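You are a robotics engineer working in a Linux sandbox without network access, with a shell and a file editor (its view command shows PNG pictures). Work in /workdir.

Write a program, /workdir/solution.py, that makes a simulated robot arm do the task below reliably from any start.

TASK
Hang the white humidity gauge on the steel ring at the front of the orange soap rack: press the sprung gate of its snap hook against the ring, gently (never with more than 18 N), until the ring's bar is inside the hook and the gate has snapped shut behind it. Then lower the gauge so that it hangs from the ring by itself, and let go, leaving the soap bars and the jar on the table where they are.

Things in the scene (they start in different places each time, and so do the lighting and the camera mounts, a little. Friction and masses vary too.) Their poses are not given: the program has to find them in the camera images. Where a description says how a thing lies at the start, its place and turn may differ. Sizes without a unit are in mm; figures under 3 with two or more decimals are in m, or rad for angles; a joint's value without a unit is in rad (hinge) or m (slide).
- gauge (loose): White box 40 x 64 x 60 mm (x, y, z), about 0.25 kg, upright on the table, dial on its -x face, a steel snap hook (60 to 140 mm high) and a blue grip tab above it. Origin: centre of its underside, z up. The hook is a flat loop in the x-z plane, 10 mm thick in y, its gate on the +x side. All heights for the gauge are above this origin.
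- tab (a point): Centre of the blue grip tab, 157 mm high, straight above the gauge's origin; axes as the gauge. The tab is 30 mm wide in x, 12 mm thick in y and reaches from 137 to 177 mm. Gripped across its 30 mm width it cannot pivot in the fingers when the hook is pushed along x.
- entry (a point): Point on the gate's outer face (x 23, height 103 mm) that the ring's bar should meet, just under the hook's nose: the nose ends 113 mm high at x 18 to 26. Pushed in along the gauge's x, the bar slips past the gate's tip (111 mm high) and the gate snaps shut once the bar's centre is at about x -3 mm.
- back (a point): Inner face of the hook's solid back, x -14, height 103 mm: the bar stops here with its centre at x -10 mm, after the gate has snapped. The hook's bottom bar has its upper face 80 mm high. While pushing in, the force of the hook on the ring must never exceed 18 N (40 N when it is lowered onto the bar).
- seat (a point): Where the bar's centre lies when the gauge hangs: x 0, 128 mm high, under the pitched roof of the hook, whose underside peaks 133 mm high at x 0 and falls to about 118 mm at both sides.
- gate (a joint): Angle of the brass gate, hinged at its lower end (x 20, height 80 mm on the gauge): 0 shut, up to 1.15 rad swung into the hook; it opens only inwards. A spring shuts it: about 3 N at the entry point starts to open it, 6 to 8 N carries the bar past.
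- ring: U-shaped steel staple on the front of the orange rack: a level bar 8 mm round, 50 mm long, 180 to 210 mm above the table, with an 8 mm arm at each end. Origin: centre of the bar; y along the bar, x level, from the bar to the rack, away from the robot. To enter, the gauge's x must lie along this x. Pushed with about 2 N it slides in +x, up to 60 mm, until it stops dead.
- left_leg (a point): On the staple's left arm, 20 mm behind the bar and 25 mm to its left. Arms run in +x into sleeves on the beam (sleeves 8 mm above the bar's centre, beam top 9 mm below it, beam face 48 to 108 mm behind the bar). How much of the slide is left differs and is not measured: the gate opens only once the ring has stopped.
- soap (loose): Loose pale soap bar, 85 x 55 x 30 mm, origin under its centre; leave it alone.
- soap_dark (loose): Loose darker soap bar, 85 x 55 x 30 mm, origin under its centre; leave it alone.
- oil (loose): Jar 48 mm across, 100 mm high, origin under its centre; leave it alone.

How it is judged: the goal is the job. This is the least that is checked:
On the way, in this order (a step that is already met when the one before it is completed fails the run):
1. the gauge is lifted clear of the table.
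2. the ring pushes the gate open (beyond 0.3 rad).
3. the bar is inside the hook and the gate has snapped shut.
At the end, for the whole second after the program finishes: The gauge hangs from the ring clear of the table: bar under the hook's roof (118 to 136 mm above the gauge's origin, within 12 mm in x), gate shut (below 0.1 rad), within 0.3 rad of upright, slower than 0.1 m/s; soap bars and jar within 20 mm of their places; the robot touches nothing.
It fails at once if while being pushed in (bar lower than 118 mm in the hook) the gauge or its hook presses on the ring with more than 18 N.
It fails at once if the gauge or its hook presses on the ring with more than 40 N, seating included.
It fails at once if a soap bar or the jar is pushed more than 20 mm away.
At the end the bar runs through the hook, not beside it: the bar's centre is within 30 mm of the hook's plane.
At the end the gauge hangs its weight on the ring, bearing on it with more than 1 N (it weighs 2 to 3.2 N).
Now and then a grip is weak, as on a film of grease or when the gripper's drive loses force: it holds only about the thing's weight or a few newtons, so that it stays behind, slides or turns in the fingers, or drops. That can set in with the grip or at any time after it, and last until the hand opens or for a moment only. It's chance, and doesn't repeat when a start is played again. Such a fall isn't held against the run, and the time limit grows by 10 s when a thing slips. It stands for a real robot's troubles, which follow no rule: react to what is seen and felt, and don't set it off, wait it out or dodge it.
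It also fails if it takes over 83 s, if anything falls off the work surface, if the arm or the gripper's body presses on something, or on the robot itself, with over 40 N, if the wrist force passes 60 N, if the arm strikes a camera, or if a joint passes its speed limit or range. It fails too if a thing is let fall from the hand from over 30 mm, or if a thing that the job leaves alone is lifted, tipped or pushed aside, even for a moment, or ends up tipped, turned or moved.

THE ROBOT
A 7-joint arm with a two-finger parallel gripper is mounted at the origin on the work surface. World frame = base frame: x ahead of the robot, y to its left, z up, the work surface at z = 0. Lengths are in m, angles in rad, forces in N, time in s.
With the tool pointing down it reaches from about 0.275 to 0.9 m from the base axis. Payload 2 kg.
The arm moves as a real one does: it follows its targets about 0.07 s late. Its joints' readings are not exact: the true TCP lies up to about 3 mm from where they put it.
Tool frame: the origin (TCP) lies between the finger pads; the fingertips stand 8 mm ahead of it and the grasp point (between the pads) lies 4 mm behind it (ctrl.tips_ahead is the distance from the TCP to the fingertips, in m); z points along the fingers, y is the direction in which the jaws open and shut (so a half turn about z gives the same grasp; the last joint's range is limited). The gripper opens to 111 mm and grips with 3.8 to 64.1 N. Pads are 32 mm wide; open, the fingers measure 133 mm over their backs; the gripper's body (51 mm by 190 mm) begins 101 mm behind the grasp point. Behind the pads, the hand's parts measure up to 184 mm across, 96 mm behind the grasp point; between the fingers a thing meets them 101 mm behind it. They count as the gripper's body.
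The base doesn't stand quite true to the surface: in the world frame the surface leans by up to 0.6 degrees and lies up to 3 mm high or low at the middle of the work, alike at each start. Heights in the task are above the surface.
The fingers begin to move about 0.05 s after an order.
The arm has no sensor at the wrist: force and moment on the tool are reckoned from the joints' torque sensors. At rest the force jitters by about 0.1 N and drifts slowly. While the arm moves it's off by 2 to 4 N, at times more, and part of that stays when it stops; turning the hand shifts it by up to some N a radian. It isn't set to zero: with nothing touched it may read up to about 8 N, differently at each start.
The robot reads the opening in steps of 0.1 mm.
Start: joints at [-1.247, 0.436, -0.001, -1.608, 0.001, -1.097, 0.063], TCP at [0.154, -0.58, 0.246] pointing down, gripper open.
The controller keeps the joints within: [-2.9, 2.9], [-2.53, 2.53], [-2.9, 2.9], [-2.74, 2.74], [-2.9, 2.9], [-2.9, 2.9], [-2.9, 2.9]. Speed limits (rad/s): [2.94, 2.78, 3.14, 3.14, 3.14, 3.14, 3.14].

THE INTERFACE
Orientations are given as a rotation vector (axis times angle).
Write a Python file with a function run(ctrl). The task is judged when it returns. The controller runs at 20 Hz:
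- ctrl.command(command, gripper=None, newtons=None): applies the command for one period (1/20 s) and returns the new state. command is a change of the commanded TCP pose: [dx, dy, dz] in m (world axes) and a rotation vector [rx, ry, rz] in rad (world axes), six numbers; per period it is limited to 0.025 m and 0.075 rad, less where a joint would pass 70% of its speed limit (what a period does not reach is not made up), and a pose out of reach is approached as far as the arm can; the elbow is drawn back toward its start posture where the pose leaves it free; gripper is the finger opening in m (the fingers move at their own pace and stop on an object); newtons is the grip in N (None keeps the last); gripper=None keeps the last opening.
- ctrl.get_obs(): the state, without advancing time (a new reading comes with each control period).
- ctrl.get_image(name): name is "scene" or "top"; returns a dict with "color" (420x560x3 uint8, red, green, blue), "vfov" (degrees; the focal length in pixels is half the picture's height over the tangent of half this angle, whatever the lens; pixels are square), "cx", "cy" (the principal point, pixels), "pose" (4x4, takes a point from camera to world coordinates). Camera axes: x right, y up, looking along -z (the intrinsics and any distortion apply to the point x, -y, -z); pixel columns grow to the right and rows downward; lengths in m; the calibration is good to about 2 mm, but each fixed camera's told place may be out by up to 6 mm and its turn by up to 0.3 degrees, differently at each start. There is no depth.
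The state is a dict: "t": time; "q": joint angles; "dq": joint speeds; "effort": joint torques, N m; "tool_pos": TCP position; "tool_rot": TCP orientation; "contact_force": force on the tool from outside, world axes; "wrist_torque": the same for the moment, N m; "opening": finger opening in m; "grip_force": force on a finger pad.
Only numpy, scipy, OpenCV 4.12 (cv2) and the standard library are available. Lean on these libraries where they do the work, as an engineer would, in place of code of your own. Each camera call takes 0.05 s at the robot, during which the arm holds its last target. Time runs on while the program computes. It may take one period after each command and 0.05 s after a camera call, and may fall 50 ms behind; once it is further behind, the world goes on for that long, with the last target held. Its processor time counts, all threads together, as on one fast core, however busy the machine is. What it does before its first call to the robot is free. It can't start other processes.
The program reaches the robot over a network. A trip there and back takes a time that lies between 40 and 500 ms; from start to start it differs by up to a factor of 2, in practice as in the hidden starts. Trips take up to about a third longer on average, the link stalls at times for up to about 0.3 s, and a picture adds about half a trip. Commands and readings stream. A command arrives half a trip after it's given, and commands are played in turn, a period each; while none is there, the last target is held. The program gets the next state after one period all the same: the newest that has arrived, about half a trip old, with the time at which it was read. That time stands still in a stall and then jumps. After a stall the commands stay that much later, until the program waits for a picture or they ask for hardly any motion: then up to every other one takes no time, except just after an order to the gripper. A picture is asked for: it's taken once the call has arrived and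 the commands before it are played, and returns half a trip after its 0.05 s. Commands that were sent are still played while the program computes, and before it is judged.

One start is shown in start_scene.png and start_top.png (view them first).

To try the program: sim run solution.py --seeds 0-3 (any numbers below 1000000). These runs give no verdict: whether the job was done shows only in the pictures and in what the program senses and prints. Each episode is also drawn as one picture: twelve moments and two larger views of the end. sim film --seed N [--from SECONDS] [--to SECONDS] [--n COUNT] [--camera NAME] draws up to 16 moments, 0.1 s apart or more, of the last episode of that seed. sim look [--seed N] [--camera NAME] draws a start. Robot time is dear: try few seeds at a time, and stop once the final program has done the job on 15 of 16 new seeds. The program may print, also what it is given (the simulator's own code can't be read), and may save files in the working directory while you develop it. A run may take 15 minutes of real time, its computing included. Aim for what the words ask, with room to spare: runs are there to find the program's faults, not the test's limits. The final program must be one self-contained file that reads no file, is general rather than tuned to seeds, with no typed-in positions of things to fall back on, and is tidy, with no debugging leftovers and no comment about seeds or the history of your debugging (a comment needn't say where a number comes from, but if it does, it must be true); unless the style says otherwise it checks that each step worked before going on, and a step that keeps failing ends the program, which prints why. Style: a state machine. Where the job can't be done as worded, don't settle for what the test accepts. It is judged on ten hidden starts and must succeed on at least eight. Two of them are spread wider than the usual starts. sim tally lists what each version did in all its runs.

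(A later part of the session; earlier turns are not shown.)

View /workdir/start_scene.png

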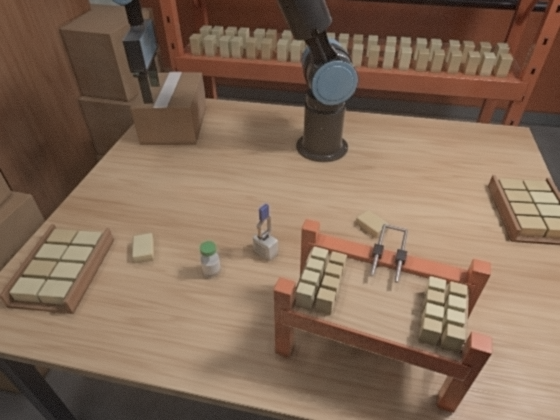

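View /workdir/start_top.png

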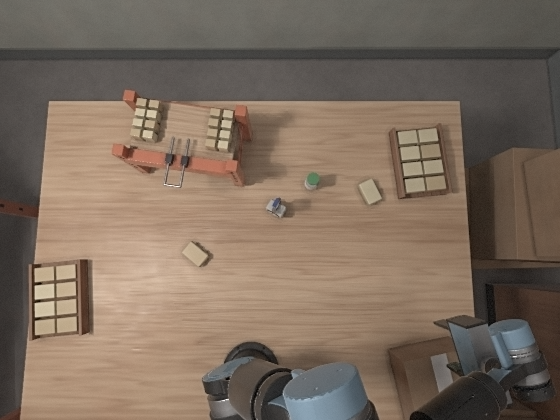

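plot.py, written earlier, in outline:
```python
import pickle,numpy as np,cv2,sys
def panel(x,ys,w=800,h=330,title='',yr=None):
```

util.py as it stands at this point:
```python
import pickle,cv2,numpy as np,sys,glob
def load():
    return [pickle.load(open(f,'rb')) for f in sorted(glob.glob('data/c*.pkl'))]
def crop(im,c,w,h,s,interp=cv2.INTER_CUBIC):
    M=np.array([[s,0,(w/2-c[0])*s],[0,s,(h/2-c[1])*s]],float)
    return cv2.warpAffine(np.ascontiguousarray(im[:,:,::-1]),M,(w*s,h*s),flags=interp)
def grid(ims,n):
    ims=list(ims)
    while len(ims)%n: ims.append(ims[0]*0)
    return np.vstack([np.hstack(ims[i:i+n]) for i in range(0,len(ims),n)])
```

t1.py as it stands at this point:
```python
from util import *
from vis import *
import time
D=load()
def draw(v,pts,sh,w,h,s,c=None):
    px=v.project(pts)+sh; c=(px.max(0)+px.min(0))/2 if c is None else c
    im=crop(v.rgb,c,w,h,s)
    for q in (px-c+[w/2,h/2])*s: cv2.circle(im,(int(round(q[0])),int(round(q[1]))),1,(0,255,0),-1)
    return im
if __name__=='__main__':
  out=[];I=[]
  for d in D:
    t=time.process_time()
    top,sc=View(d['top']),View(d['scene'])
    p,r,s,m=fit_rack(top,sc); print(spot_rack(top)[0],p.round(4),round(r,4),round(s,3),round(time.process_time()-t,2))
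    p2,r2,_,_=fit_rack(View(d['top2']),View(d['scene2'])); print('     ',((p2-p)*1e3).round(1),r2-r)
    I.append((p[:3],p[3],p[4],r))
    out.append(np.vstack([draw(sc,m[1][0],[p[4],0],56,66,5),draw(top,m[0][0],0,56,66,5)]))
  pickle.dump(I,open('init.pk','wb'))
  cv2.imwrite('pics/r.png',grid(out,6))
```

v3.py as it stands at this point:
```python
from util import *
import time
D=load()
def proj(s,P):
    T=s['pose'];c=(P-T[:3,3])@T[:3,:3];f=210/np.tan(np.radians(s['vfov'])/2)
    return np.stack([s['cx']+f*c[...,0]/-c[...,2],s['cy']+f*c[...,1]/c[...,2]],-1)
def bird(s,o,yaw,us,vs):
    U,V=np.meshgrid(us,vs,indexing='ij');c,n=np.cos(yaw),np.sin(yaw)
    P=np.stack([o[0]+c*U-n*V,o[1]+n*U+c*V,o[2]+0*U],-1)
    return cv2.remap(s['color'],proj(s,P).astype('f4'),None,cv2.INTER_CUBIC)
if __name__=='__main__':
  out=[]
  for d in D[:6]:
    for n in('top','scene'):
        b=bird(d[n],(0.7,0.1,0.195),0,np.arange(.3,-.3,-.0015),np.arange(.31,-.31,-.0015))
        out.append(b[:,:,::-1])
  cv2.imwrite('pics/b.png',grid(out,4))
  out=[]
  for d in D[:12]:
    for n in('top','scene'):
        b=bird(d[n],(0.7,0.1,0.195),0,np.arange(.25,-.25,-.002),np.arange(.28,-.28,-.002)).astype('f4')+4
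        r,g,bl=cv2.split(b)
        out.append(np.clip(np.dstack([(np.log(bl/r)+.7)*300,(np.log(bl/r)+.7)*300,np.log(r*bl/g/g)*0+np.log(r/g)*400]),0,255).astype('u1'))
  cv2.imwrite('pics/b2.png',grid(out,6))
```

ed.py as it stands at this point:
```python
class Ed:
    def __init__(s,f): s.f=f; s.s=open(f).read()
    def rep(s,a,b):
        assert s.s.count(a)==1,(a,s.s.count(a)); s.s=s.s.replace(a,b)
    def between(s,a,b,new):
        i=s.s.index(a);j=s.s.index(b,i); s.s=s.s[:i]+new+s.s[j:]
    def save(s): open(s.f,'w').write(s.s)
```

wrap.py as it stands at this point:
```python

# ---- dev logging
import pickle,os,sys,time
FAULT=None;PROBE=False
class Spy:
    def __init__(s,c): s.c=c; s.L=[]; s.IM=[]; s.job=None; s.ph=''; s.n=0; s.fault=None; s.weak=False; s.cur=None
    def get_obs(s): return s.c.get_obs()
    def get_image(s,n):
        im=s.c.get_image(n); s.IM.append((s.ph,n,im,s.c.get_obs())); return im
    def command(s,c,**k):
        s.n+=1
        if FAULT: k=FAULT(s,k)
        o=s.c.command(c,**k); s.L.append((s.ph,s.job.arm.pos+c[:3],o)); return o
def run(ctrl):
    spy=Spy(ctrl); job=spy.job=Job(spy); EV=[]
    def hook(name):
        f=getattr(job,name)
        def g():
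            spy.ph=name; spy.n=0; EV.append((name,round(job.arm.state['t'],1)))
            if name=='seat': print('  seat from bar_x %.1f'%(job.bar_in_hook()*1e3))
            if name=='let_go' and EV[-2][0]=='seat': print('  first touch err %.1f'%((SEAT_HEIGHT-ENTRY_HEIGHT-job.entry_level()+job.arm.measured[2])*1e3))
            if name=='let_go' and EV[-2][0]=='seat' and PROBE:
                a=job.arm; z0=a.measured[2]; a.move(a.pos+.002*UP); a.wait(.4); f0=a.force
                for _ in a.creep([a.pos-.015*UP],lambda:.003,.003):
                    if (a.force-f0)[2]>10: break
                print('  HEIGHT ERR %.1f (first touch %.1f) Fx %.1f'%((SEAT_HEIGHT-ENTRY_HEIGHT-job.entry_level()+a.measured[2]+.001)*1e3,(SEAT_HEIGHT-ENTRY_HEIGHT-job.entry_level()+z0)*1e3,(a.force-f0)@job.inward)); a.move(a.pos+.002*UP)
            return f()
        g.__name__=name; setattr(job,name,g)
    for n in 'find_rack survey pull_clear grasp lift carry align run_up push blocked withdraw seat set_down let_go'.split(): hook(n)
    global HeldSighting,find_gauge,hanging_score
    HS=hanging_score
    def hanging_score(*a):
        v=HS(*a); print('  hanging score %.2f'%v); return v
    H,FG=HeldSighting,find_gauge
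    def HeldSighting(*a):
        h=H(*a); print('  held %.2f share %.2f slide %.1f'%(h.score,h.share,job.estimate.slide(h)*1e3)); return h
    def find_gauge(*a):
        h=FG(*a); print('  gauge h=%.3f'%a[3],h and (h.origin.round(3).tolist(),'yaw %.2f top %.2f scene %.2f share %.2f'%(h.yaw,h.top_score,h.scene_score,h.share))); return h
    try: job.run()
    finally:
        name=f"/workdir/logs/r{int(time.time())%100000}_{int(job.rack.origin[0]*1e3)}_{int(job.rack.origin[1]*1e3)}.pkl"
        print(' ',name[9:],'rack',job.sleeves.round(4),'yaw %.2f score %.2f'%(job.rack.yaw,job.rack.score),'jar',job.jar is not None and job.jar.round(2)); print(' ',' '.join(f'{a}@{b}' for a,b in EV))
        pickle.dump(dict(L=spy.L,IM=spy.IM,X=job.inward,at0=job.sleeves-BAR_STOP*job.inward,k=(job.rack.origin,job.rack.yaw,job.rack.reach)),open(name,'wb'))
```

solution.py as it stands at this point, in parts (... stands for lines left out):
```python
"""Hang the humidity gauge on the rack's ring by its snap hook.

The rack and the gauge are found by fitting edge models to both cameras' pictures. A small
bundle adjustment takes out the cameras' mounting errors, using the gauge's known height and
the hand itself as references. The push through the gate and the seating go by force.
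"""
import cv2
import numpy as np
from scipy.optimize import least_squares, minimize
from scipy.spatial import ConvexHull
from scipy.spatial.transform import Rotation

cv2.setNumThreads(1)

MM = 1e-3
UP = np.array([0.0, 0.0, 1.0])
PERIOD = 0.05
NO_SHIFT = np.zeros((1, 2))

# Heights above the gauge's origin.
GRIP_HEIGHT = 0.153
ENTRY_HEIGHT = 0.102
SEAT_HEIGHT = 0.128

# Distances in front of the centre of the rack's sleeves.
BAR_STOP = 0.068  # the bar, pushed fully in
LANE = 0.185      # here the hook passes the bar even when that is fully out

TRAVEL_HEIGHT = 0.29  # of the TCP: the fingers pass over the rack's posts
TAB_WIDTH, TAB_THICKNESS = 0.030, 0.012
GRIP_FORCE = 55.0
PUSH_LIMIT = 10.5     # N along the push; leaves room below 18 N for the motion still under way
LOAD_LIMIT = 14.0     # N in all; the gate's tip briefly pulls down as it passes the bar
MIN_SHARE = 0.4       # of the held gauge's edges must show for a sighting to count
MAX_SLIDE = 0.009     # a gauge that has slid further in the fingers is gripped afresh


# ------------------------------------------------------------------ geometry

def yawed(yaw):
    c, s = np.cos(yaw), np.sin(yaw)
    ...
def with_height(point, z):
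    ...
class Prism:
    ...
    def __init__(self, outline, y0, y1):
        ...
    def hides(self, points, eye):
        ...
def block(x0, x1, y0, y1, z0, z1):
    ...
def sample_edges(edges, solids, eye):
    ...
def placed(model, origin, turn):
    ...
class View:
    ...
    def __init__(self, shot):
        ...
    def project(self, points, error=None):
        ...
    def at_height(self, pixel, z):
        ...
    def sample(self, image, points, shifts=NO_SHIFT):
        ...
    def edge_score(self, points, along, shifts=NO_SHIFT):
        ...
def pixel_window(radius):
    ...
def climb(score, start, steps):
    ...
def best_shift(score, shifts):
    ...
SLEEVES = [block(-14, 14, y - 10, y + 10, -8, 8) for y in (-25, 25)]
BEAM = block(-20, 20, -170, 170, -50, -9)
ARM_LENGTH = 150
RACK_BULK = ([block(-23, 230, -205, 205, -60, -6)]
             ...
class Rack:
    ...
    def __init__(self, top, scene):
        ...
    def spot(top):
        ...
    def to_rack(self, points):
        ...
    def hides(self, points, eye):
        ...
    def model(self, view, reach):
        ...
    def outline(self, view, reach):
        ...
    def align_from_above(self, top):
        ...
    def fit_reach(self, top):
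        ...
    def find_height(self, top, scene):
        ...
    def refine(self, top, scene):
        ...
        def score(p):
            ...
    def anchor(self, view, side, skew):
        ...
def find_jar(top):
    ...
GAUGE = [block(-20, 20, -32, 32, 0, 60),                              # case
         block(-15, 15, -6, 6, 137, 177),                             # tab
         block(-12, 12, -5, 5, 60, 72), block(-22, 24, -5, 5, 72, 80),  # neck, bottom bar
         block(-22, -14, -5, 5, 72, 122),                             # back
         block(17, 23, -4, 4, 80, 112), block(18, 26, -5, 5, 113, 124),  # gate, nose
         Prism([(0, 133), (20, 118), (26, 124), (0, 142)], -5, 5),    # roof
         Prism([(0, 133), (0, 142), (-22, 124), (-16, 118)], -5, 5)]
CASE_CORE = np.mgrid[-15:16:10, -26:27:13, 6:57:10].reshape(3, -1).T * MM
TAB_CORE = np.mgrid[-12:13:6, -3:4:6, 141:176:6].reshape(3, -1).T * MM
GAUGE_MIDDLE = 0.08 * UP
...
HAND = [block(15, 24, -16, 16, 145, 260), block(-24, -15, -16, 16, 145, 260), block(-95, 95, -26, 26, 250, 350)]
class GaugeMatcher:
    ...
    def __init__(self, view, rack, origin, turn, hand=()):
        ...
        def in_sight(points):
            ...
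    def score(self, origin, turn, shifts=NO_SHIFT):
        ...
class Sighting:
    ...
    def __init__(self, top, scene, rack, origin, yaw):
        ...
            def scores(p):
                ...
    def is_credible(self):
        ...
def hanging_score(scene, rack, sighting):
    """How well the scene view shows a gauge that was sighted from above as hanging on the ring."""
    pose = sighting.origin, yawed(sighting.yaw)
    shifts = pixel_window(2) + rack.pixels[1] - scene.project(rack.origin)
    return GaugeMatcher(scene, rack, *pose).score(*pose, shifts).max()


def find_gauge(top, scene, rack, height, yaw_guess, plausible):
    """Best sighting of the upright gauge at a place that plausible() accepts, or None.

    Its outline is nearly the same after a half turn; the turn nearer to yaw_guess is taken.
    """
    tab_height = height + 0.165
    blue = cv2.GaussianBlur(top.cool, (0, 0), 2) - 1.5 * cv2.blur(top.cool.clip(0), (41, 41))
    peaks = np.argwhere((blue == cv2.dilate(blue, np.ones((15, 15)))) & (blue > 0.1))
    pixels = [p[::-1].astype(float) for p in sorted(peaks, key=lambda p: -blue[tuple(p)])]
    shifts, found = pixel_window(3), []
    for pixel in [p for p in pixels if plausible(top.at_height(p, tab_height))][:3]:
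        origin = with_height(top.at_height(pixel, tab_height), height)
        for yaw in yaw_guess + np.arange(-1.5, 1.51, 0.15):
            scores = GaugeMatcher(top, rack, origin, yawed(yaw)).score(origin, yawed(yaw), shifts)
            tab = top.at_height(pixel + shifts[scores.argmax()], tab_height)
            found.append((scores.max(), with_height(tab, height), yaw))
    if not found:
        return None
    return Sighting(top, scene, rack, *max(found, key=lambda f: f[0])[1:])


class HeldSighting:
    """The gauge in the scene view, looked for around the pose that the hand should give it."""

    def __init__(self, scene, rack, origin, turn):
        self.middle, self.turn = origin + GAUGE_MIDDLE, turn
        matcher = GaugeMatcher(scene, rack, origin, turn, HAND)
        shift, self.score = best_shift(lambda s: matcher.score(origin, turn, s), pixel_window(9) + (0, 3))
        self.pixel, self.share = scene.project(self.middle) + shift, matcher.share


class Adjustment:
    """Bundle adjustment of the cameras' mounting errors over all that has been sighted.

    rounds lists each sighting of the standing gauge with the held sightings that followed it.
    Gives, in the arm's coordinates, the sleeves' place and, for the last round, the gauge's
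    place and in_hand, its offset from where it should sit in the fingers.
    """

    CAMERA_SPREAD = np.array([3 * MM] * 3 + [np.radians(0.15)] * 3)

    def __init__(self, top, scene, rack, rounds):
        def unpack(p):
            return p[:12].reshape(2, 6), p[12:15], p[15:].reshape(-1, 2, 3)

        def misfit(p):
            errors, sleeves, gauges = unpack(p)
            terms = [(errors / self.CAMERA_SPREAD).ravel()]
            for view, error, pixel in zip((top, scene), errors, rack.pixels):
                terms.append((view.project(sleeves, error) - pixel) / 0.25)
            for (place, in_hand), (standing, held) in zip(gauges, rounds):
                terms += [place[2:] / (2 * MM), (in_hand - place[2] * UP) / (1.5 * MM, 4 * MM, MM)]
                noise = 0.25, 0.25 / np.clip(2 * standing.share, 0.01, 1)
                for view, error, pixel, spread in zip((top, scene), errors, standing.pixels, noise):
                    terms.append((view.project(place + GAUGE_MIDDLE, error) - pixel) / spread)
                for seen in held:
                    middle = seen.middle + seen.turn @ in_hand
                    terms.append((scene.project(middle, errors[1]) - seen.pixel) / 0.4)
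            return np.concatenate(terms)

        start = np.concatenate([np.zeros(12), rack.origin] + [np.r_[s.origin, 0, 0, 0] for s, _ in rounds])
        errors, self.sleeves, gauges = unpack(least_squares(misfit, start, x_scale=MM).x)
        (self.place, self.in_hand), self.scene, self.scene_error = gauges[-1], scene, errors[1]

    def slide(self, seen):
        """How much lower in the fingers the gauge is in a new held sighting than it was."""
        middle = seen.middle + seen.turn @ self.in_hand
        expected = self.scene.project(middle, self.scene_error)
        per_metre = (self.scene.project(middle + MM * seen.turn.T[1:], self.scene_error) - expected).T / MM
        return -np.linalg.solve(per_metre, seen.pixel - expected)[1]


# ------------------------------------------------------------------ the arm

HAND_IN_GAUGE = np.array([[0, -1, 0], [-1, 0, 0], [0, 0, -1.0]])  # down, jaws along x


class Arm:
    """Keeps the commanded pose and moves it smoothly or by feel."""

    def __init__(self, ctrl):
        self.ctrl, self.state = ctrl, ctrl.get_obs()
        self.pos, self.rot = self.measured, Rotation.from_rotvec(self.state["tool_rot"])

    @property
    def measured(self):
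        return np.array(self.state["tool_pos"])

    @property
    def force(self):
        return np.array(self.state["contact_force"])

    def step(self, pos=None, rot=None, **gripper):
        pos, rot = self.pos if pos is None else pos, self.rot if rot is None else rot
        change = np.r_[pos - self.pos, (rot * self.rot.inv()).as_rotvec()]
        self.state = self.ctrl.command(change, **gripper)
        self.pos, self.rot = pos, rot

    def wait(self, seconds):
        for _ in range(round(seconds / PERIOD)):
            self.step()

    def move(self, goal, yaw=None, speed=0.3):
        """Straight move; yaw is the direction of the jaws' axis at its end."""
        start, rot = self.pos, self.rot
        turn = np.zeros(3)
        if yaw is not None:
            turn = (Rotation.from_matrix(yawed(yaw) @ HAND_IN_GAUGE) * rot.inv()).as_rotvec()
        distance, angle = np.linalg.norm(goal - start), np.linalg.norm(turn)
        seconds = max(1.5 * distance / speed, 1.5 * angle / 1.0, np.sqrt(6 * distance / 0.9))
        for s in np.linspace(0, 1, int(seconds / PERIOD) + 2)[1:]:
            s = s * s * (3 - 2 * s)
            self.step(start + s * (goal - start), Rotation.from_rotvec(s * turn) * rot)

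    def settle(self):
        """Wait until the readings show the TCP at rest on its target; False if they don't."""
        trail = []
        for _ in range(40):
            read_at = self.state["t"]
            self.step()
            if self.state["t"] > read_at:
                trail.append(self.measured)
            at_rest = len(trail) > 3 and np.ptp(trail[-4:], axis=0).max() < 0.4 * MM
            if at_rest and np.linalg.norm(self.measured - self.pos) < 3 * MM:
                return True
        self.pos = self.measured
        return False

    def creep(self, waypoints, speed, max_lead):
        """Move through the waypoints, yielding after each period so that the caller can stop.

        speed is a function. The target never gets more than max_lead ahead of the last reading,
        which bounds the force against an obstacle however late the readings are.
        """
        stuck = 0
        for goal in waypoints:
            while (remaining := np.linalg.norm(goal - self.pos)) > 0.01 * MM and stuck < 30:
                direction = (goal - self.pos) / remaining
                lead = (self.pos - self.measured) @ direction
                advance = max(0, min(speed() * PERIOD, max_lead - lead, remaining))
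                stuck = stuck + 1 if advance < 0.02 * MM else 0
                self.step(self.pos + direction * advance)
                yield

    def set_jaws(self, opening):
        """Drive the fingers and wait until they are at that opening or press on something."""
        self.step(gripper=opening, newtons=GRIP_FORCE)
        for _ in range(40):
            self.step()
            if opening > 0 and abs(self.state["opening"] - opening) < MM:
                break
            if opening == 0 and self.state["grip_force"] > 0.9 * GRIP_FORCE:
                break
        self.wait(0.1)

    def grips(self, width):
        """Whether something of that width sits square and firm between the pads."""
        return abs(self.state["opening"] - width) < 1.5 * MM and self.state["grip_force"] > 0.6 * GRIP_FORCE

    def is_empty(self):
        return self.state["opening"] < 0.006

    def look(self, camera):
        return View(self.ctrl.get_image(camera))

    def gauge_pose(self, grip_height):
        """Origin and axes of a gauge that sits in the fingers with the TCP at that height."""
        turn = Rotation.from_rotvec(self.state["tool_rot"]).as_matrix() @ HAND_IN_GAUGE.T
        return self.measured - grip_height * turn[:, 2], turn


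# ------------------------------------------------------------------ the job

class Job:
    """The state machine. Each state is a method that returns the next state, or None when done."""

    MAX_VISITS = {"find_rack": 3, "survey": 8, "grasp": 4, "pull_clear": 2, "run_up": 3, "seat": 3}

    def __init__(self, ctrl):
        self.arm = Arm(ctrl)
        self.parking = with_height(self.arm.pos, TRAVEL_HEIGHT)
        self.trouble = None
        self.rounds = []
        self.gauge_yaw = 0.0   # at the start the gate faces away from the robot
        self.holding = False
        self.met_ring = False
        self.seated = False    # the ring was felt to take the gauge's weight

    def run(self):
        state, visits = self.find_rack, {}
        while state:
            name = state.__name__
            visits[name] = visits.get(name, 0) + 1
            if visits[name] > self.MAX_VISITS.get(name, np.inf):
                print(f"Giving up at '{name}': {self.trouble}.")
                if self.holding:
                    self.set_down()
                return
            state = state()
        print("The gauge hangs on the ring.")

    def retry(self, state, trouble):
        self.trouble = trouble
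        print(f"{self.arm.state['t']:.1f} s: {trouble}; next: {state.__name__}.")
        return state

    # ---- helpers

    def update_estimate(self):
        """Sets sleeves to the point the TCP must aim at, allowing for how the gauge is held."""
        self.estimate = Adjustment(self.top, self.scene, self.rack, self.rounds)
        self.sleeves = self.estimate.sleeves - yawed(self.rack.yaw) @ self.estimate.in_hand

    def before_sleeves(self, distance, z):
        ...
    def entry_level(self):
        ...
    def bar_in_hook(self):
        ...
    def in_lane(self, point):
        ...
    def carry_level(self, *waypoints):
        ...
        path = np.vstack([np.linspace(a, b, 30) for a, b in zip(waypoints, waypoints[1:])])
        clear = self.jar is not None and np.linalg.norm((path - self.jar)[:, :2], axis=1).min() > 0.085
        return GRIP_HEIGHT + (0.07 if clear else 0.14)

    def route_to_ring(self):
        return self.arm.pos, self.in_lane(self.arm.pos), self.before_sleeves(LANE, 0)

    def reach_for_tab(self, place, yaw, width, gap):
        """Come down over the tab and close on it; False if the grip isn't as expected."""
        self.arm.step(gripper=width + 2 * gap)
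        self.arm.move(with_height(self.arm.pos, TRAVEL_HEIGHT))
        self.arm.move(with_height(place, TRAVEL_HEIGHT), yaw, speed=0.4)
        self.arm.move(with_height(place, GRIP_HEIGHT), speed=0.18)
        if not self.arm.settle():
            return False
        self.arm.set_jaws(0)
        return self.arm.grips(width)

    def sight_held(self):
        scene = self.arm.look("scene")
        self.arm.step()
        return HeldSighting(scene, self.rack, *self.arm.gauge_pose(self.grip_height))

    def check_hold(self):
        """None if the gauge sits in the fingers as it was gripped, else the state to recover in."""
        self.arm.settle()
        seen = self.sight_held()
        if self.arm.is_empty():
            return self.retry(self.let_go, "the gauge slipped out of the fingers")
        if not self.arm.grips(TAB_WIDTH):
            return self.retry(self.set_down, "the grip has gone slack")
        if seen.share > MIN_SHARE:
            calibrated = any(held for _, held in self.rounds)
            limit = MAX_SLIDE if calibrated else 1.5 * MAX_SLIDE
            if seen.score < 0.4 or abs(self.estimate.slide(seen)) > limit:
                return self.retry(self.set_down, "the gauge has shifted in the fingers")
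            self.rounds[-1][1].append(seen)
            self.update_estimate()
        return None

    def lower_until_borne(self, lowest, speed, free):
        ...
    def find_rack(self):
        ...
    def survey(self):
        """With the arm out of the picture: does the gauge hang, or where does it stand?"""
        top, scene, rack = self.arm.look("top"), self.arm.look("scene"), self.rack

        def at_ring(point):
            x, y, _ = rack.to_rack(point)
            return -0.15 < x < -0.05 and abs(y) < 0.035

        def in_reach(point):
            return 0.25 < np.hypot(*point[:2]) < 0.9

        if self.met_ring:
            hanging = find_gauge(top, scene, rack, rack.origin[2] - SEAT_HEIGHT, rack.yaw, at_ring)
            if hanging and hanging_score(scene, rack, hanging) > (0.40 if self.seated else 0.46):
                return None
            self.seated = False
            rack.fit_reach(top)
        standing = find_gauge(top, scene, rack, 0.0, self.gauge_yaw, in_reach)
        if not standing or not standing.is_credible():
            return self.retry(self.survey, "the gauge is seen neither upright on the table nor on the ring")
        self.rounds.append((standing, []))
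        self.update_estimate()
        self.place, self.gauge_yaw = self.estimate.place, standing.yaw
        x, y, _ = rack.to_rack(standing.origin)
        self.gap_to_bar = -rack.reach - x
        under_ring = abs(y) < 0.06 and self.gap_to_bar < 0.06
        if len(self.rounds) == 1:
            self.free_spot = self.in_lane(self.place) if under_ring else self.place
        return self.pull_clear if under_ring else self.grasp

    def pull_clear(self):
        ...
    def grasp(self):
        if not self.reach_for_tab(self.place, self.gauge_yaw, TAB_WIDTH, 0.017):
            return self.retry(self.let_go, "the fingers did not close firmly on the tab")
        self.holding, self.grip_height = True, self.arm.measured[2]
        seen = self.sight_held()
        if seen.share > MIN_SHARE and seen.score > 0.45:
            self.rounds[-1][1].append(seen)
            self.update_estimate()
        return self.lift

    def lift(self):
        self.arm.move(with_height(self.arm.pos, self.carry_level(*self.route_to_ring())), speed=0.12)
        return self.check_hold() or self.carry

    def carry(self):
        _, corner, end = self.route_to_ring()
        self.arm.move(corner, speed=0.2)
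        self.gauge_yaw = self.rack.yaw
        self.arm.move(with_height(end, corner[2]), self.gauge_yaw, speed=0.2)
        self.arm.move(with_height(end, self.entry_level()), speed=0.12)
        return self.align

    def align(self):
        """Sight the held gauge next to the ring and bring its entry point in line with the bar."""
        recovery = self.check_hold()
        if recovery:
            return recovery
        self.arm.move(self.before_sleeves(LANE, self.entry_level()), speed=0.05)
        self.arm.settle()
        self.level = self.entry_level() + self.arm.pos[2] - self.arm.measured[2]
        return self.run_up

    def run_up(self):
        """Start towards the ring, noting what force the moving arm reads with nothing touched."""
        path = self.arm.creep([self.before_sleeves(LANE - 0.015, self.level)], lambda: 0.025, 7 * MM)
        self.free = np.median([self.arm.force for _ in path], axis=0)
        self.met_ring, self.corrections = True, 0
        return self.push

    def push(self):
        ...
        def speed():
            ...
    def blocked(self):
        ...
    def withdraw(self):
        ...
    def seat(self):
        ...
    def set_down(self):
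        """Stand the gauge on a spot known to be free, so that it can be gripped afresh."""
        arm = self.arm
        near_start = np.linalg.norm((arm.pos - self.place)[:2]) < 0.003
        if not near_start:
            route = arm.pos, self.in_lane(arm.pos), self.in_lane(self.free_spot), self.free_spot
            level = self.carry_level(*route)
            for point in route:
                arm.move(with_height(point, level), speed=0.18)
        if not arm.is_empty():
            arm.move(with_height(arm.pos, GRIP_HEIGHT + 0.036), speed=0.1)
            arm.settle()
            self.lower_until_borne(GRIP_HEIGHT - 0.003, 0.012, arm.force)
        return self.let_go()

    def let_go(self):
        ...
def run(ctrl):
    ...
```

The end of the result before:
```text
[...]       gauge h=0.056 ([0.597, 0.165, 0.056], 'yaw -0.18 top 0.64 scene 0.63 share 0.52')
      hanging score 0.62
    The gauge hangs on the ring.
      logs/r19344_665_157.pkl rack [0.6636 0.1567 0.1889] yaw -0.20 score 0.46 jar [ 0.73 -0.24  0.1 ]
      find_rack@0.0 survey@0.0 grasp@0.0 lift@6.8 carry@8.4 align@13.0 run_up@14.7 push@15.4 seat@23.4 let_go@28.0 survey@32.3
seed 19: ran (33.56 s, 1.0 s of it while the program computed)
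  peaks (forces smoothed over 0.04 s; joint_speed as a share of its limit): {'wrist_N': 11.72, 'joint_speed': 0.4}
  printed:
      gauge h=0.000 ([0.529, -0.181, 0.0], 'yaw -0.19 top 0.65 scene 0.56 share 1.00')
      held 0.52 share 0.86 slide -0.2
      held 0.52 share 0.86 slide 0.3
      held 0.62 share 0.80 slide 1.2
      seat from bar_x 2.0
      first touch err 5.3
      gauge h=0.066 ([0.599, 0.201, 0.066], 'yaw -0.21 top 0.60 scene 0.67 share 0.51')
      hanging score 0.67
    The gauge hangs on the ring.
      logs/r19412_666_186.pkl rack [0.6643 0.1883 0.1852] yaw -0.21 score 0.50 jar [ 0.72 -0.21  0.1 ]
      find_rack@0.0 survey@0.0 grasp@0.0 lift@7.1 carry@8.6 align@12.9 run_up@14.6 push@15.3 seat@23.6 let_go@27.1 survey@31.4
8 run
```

```bash
cd /workdir; cat > t14.py <<'E'
import pickle,sys,numpy as np,cv2
from plot import panel
from util import grid
out=[]
for f in sys.argv[1:]:
    d=pickle.load(open(f,'rb'));L=d['L'];X=d['X'];B=np.array([X,np.cross([0,0,1],X),[0,0,1]])
    ph=np.array([l[0] for l in L]);g=lambda k:np.array([l[2][k] for l in L])
    P,F=g('tool_pos'),g('contact_force')@B.T;T=g('wrist_torque')@B.T;x=(P-d['at0'])@X*1e3
    m=(ph=='push')&(x>-42);f0=np.median(F[ph=='run_up'],0);s=np.flatnonzero(ph=='seat')
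    print(f,'seat F',(F[s[-1]]-F[s[-15]]).round(1),'x',x[s[-1]].round(1))
    out.append(panel(x[m],list((F[m]-f0).T)+[(T[m,1]-np.median(T[ph=='run_up',1]))*4],560,330,f,(-12,9)))
cv2.imwrite('pics/p.png',grid(out,3))
E
python3 t14.py logs/r19[234]*
```

View /workdir/pics/p.png

```text
logs/r19247_658_191.pkl seat F [ 0.4 -0.2  6.5] x -0.4
logs/r19248_588_191.pkl seat F [2.1 0.  4.5] x 0.0
logs/r19250_682_169.pkl seat F [2.2 0.2 5.2] x -0.2
logs/r19328_674_110.pkl seat F [-0.6  0.6  5.9] x -0.9
logs/r19333_687_79.pkl seat F [ 1.3 -0.6  3.8] x -0.1
logs/r19344_665_157.pkl seat F [2.5 0.1 4.4] x -0.1
logs/r19348_629_182.pkl seat F [-1.7  0.1  5.2] x -1.4
logs/r19412_666_186.pkl seat F [ 1.7 -0.3  4.6] x -0.0
```

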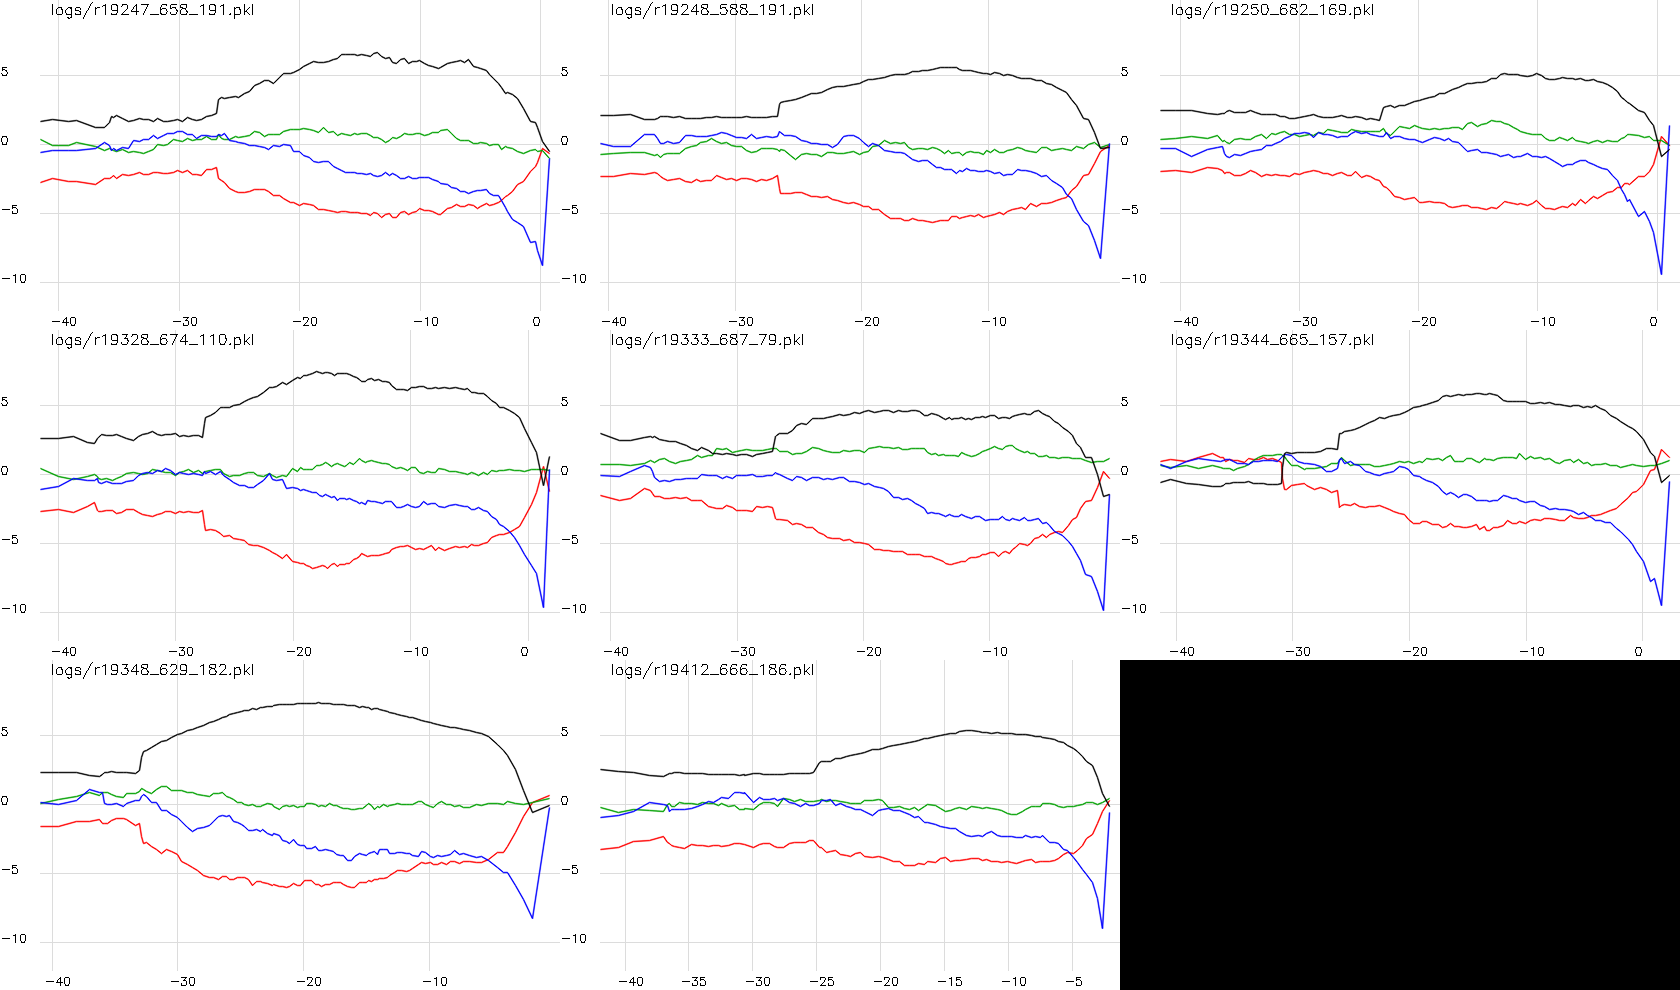

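```bash
cd /workdir; cat > t15.py <<'E'
import pickle,glob,numpy as np
from t1 import crop,grid,cv2,draw
import solution as S
d=pickle.load(open(glob.glob('logs/r18587*')[0],'rb'))
t=S.View(d['IM'][-2][2]);t.rgb=d['IM'][-2][2]['color']
c=np.array([197.,189]);P=t.at_height(c,.042);print(P)
from v3 import bird
b=bird(d['IM'][-2][2],P,0,np.arange(.08,-.16,-.0003),np.arange(.16,-.08,-.0003))[:,:,::-1].copy()
for r in(10,20,30): cv2.circle(b,(533,267),int(r/.3),(0,255,0),1)
cv2.imwrite('pics/g.png',b)
E
python3 t15.py
```

View /workdir/pics/g.png

```text
[0.62803464 0.22062529 0.042     ]
```

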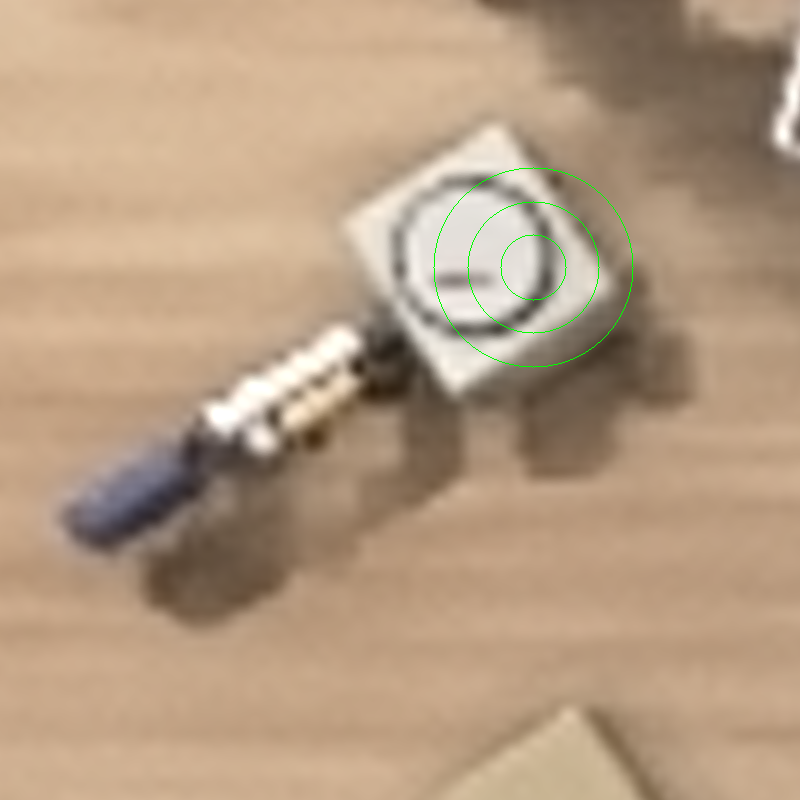

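```bash
cd /workdir; python3 - <<'E'
from ed import Ed
e=Ed('solution.py')
e.rep("GRIP_HEIGHT = 0.153\n","TAB_HEIGHT = 0.157\nGRIP_HEIGHT = 0.153  # of the TCP\n")
e.rep("GRIP_FORCE = 55.0\n","GRIP_FORCE = 55.0\nPIVOT_FORCE = 5.0     # light enough for the tab to turn between the pads\nWRIST_RANGE = 2.6     # of the last joint, less a margin\n")
e.rep("MAX_SLIDE = 0.009 ","MAX_SLIDE = 0.011 ")
e.between("def find_gauge(","class HeldSighting",'''def tab_candidates(top, height, plausible):
    """Pixels of the strongest small blue spots whose places at that height are plausible."""
    blue = cv2.GaussianBlur(top.cool, (0, 0), 2) - 1.5 * cv2.blur(top.cool.clip(0), (41, 41))
    peaks = np.argwhere((blue == cv2.dilate(blue, np.ones((15, 15)))) & (blue > 0.1))
    pixels = [p[::-1].astype(float) for p in sorted(peaks, key=lambda p: -blue[tuple(p)])]
    return [p for p in pixels if plausible(top.at_height(p, height))][:3]


def in_reach(point):
    return 0.25 < np.hypot(*point[:2]) < 0.9


def find_gauge(top, scene, rack, height, plausible):
    """Best sighting of the upright gauge with its origin at that height, or None.

    Its outline is nearly the same after a half turn, so the yaw is known only up to one.
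    """
    tab_height = height + TAB_HEIGHT + 0.008
    shifts, found = pixel_window(3), []
    for pixel in tab_candidates(top, tab_height, plausible):
        origin = with_height(top.at_height(pixel, tab_height), height)
        for yaw in np.arange(-1.5, 1.51, 0.15):
            scores = GaugeMatcher(top, rack, origin, yawed(yaw)).score(origin, yawed(yaw), shifts)
            tab = top.at_height(pixel + shifts[scores.argmax()], tab_height)
            found.append((scores.max(), with_height(tab, height), yaw))
    if not found:
        return None
    return Sighting(top, scene, rack, *max(found, key=lambda f: f[0])[1:])


Fallen = namedtuple("Fallen", "score tab heading width")


def find_fallen_gauge(top, rack):
    """The gauge lying on the table: its tab's place and level width, and the way to its case."""
    tipped = Rotation.from_euler("y", -np.pi / 2).as_matrix()
    found = [Fallen(0, None, None, None)]
    for pixel in tab_candidates(top, 0.03, in_reach):
        for roll, height, width in ((0, 0.022, TAB_THICKNESS), (np.pi / 2, 0.032, TAB_WIDTH)):
            def pose(p):
                turn = yawed(p[2]) @ tipped @ yawed(roll)
                return with_height(p, height) - TAB_HEIGHT * turn[:, 2], turn

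            x, y, _ = top.at_height(pixel, height)
            rough = GaugeMatcher(top, rack, *pose((x, y, rack.yaw + np.pi)))
            start = max((np.array([x, y, a]) for a in np.arange(-np.pi, np.pi, 0.04)),
                        key=lambda p: rough.score(*pose(p), pixel_window(1) * 2).max())
            matcher = GaugeMatcher(top, rack, *pose(start))
            p, score = climb(lambda p: matcher.score(*pose(p))[0], start, [5 * MM, 5 * MM, 0.04])
            found.append(Fallen(score, with_height(p, height), p[2], width))
    return max(found, key=lambda f: f.score)


''')
e.rep("import cv2\n","from collections import namedtuple\n\nimport cv2\n")
e.rep("""        self.pixel, self.share = scene.project(self.middle) + shift, matcher.share
""","""        self.pixel, self.share = scene.project(self.middle) + shift, matcher.share

        # How clearly the dial's dark rim shows on the face that should be the gate's side.
        angles = np.linspace(0, 2 * np.pi, 32, endpoint=False)
        circle = np.outer(np.cos(angles), turn[:, 1]) + np.outer(np.sin(angles), turn[:, 2])
        centre = origin + turn @ (0.022, 0, 0.031)
        inner, rim, outer = (scene.sample(scene.light, centre + r * circle, shift + pixel_window(4) / 2)
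                             for r in (0.016, 0.0225, 0.028))
        self.dial = np.median(np.minimum(inner, outer) - rim, axis=1).max()
""")
e.rep("""        (self.place, self.in_hand), self.scene, self.scene_error = gauges[-1], scene, errors[1]
""","""        self.place, self.in_hand = gauges[-1]
        self.top, self.scene, (self.top_error, self.scene_error) = top, scene, errors

    def corrected(self, point):
        \"\"\"Where a point really is that was found in the top view alone.\"\"\"
        return 2 * point - self.top.at_height(self.top.project(point, self.top_error), point[2])
""")
e.between("HAND_IN_GAUGE = ","    @property",'''def wrist_angle(place, yaw):
    """About where the last joint stands with the hand down at that place and yaw."""
    return np.arctan2(place[1], place[0]) + np.pi / 2 - yaw


class Arm:
    """Keeps the commanded pose of the downward hand; yaw is the direction of the jaws' axis."""

    HAND_AT_ZERO_YAW = np.array([[0, -1, 0], [-1, 0, 0], [0, 0, -1.0]])

    def __init__(self, ctrl):
        self.ctrl, self.state = ctrl, ctrl.get_obs()
        self.pos, self.yaw = self.measured, np.arctan2(self.turn[1, 0], self.turn[0, 0])

    @property
    def turn(self):
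        """Axes of a gauge that sits square in the fingers."""
        return Rotation.from_rotvec(self.state["tool_rot"]).as_matrix() @ self.HAND_AT_ZERO_YAW.T

''')
e.between("    def step(self, pos=None","    def wait(",'''    def step(self, pos=None, yaw=None, **gripper):
        pos, yaw = self.pos if pos is None else pos, self.yaw if yaw is None else yaw
        self.state = self.ctrl.command(np.r_[pos - self.pos, 0, 0, yaw - self.yaw], **gripper)
        self.pos, self.yaw = pos, yaw

''')
e.between('        """Straight move; yaw','    def settle','''        start, start_yaw = self.pos, self.yaw
        distance, angle = np.linalg.norm(goal - start), 0 if yaw is None else yaw - start_yaw
        for s in eased(max(1.5 * distance / speed, 1.4 * abs(angle), np.sqrt(6 * distance / 0.9))):
            self.step(start + s * (goal - start), start_yaw + s * angle)

''')
e.rep("def wrist_angle","""def eased(seconds):
    \"\"\"Progress from 0 to 1, period by period, starting and ending at rest.\"\"\"
    s = np.linspace(0, 1, int(seconds / PERIOD) + 2)[1:]
    return s * s * (3 - 2 * s)


def wrist_angle""")
e.between("\n    def gauge_pose","# ------------------------------------------------------------------ the job","\n\n")
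e.rep("        return HeldSighting(scene, self.rack, *self.arm.gauge_pose(self.grip_height))","""        turn = self.arm.turn
        return HeldSighting(scene, self.rack, self.arm.measured - self.grip_height * turn[:, 2], turn)""")
e.rep("        seen = self.sight_held()\n        if self.arm.is_empty()","        seen = self.last_seen = self.sight_held()\n        if self.arm.is_empty()")
e.rep("""            limit = MAX_SLIDE if calibrated else 1.5 * MAX_SLIDE
""","""            limit = MAX_SLIDE if calibrated else 2 * MAX_SLIDE
""")
e.rep("        self.gauge_yaw = 0.0   # at the start the gate faces away from the robot\n","        self.half_turn = 0.0   # of the hand at the ring: 0 or pi\n")
e.rep("yawed(self.rack.yaw) @ self.estimate.in_hand","yawed(self.rack.yaw + self.half_turn) @ self.estimate.in_hand")
e.rep('"pull_clear": 2,','"pull_clear": 2, "stand_up": 2,\n                  "turn_round": 3,')
e.between("    def reach_for_tab","    def sight_held",'''    def is_cramped(self, point):
        """Whether the rack or its ring is in the way of a finger coming down near the point."""
        x, y, _ = self.rack.to_rack(point)
        return x < 0.3 and (abs(y) < 0.25 and x > -0.075 or abs(y) < 0.06 and x > -self.rack.reach - 0.06)

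    def reach_for_tab(self, point, yaw, width, gap):
        """Come down to the point and close on the tab; False if the grip isn't as expected."""
        self.arm.step(gripper=width + 2 * gap)
        self.arm.move(with_height(self.arm.pos, TRAVEL_HEIGHT))
        self.arm.move(with_height(point, TRAVEL_HEIGHT), yaw, speed=0.4)
        self.arm.move(point, speed=0.18)
        if not self.arm.settle():
            return False
        self.arm.set_jaws(0)
        return self.arm.grips(width)

    def reach_across(self, point, heading, width):
        """Grip the tab with the jaws square to the heading, the wrist near its middle."""
        yaw = heading + np.pi / 2
        return self.reach_for_tab(point, yaw + np.pi * round(wrist_angle(point, yaw) / np.pi), width, 0.012)

''')
e.between("        def in_reach(point):\n            return 0.25","        if self.met_ring","")
e.rep("SEAT_HEIGHT, rack.yaw, at_ring)","SEAT_HEIGHT, at_ring)")
e.between("        standing = find_gauge(top","    def lift(self)",'''        standing = find_gauge(top, scene, rack, 0.0, in_reach)
        if standing and not standing.is_credible():
            standing = None
        if self.rounds:
            self.fallen = find_fallen_gauge(top, rack)
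            if self.fallen.score > (standing.top_score if standing else 0.48):
                return self.retry(self.stand_up, "the gauge has fallen over")
        if not standing:
            return self.retry(self.survey, "the gauge is seen neither on the table nor on the ring")
        self.rounds.append((standing, []))
        self.update_estimate()
        self.place, self.gauge_yaw = with_height(self.estimate.place, GRIP_HEIGHT), standing.yaw
        cramped = self.is_cramped(standing.origin)
        if len(self.rounds) == 1:
            self.free_spot = self.in_lane(self.place) if cramped else self.place
        return self.pull_clear if cramped else self.grasp

    def stand_up(self):
        """Hold the fallen gauge's tab lightly and tip it up over the bottom edge of its case."""
        arm, pads_height = self.arm, 0.028
        tab = with_height(self.estimate.corrected(self.fallen.tab), pads_height - 0.004)
        to_case, across, _ = yawed(self.fallen.heading).T
        drags = [d for d in np.arange(0, 0.16, 0.01)
                 if not self.is_cramped(tab + (TAB_HEIGHT + pads_height - d) * to_case)]
        if not drags or any(self.is_cramped(tab + d * across) for d in (-0.07, 0, 0.07)):
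            raise GiveUp("the gauge has fallen where the rack keeps the hand from it")
        if not self.reach_across(tab, self.fallen.heading, self.fallen.width):
            return self.retry(self.let_go, "the fallen gauge's tab was missed")
        arm.step(gripper=0, newtons=PIVOT_FORCE)
        for s in eased(4.0):
            cos, sin = np.cos(s * np.pi / 2), np.sin(s * np.pi / 2)
            forward = TAB_HEIGHT * (1 - cos) + pads_height * sin - s * drags[0]
            rise = TAB_HEIGHT * sin - pads_height * (1 - cos) - s * 0.002
            arm.step(tab + forward * to_case + rise * UP)
        arm.wait(0.3)
        return self.let_go

    def pull_clear(self):
        """The ring is in a finger's way: take the tab by its flat sides and move the gauge out."""
        gap_to_bar = (self.sleeves - self.place) @ self.inward - self.rack.reach
        if gap_to_bar < 0.008:
            raise GiveUp("the gauge stands too far under the ring to be gripped")
        point = self.place - self.inward * max(0, 0.028 - gap_to_bar)
        if not self.reach_across(point, self.gauge_yaw, TAB_THICKNESS):
            return self.retry(self.let_go, "the tab under the ring was missed")
        self.holding = True
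        self.arm.move(self.arm.pos + 2 * MM * UP - self.inward * max(0.01, 0.05 - gap_to_bar), speed=0.06)
        return self.set_down

    def grasp(self):
        """Grip the tab across its width, the way round that keeps the wrist in range."""
        stops = (self.place, self.gauge_yaw), (self.before_sleeves(LANE, 0), self.rack.yaw)
        self.half_turn = min((0, np.pi), key=lambda h: max(
            WRIST_RANGE, *(abs(wrist_angle(point, yaw + h)) for point, yaw in stops)))
        if not self.reach_for_tab(self.place, self.gauge_yaw + self.half_turn, TAB_WIDTH, 0.017):
            return self.retry(self.let_go, "the fingers did not close firmly on the tab")
        self.holding, self.grip_height, self.dial_seen = True, self.arm.measured[2], DIAL_CONTRAST
        seen = self.sight_held()
        if seen.share > MIN_SHARE and seen.score > 0.45:
            self.rounds[-1][1].append(seen)
            self.update_estimate()
        return self.lift

''')
e.rep("""        self.gauge_yaw = self.rack.yaw
        self.arm.move(with_height(end, corner[2]), self.gauge_yaw, speed=0.2)""","""        self.arm.move(with_height(end, corner[2]), self.rack.yaw + self.half_turn, speed=0.2)""")
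e.rep("""            return recovery
""","""            return recovery
        if self.last_seen.dial > self.dial_seen:
            self.dial_seen = self.last_seen.dial
            return self.retry(self.turn_round, "the dial faces the ring")
""")
e.rep("    def run_up(self):",'''    def turn_round(self):
        self.half_turn = np.pi - self.half_turn
        self.arm.move(self.arm.pos, self.rack.yaw + self.half_turn)
        return self.align

    def run_up(self):''')
e.rep("MIN_SHARE = 0.4 ","DIAL_CONTRAST = 0.08  # more than this on the face towards the ring is the dial\nMIN_SHARE = 0.4 ")
e.rep("""            for point in route:
                arm.move(with_height(point, level), speed=0.18)""","""            for point in route:
                wrist = wrist_angle(point, arm.yaw)
                yaw = arm.yaw + wrist - np.clip(wrist, -WRIST_RANGE, WRIST_RANGE)
                arm.move(with_height(point, level), yaw, speed=0.18)""")
e.between("    def run(self):","    def retry",'''    def run(self):
        state, visits = self.find_rack, Counter()
        try:
            while state:
                visits[state.__name__] += 1
                if visits[state.__name__] > self.MAX_VISITS.get(state.__name__, np.inf):
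                    raise GiveUp(f"{self.trouble}, time and again")
                state = state()
            print("The gauge hangs on the ring.")
        except GiveUp as reason:
            print(f"Giving up at {state.__name__}: {reason}.")
            if self.holding:
                self.set_down()

''')
e.rep("import namedtuple","import Counter, namedtuple")
e.rep("class Job:",'class GiveUp(Exception):\n    """The job can\'t be finished."""\n\n\nclass Job:')
# the dial is on whichever face looks at the camera
e.rep("centre = origin + turn @ (0.022, 0, 0.031)","centre = origin + turn @ (0.022 * np.sign((scene.eye - origin) @ turn[:, 0]), 0, 0.031)")
e.rep("on the face that should be the gate's side","on the face towards the camera")
e.save()
e=Ed('wrap.py')
e.rep("align run_up","stand_up turn_round align run_up")
e.rep("slide %.1f'%(h.score,h.share,job.estimate.slide(h)*1e3)","slide %.1f dial %.3f'%(h.score,h.share,job.estimate.slide(h)*1e3,h.dial)")
e.rep("find_gauge,hanging_score\n","find_gauge,hanging_score,find_fallen_gauge\n    FF=find_fallen_gauge\n    def find_fallen_gauge(*a):\n        v=FF(*a); print(' ',v); return v\n")
e.save()
E
cat > t16.py <<'E'
import pickle,glob
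from solution import *
H=Arm.HAND_AT_ZERO_YAW
for f in sorted(glob.glob('logs/r1[89][2-9]*')):
    d=pickle.load(open(f,'rb'));IM=d['IM']
    top,s0=View(IM[0][2]),View(IM[1][2]);k=Rack(top,s0);r=[]
    for ph,n,im,o in IM:
        if ph=='align':
            R=Rotation.from_rotvec(o['tool_rot']).as_matrix()@H.T;r.append(round(float(HeldSighting(View(im),k,o['tool_pos']-.1534*R[:,2],R).dial),3))
    print(f,r,'%.2f'%find_fallen_gauge(top,k).score,find_fallen_gauge(View(IM[-2][2]),k) if '18587' in f else '')
E
OMP_NUM_THREADS=1 python3 t16.py
```

```text
logs/r18307_688_167.pkl [-0.021] 0.49 
logs/r18308_697_72.pkl [-0.035] 0.46 
logs/r18321_565_7.pkl [0.005] 0.54 
logs/r18336_624_116.pkl [-0.013] 0.48 
logs/r18587_697_72.pkl [-0.038] 0.46 Fallen(score=np.float64(0.687455574064806), tab=array([0.56153051, 0.34588385, 0.022     ]), heading=np.float64(-0.9926755121351453), width=0.012)
logs/r18697_688_167.pkl [-0.002, 0.003] 0.49 
logs/r18898_624_116.pkl [-0.01, -0.026, -0.027, -0.04, -0.015, -0.038] 0.48 
logs/r18989_565_7.pkl [0.017] 0.54 
logs/r19247_658_191.pkl [-0.007] 0.51 
logs/r19248_588_191.pkl [-0.017] 0.49 
logs/r19250_682_169.pkl [-0.021] 0.56 
logs/r19328_674_110.pkl [-0.011] 0.53 
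logs/r19333_687_79.pkl [0.012] 0.47 
logs/r19344_665_157.pkl [-0.01] 0.49 
logs/r19348_629_182.pkl [-0.018, -0.025] 0.49 
logs/r19412_666_186.pkl [0.001] 0.55
```

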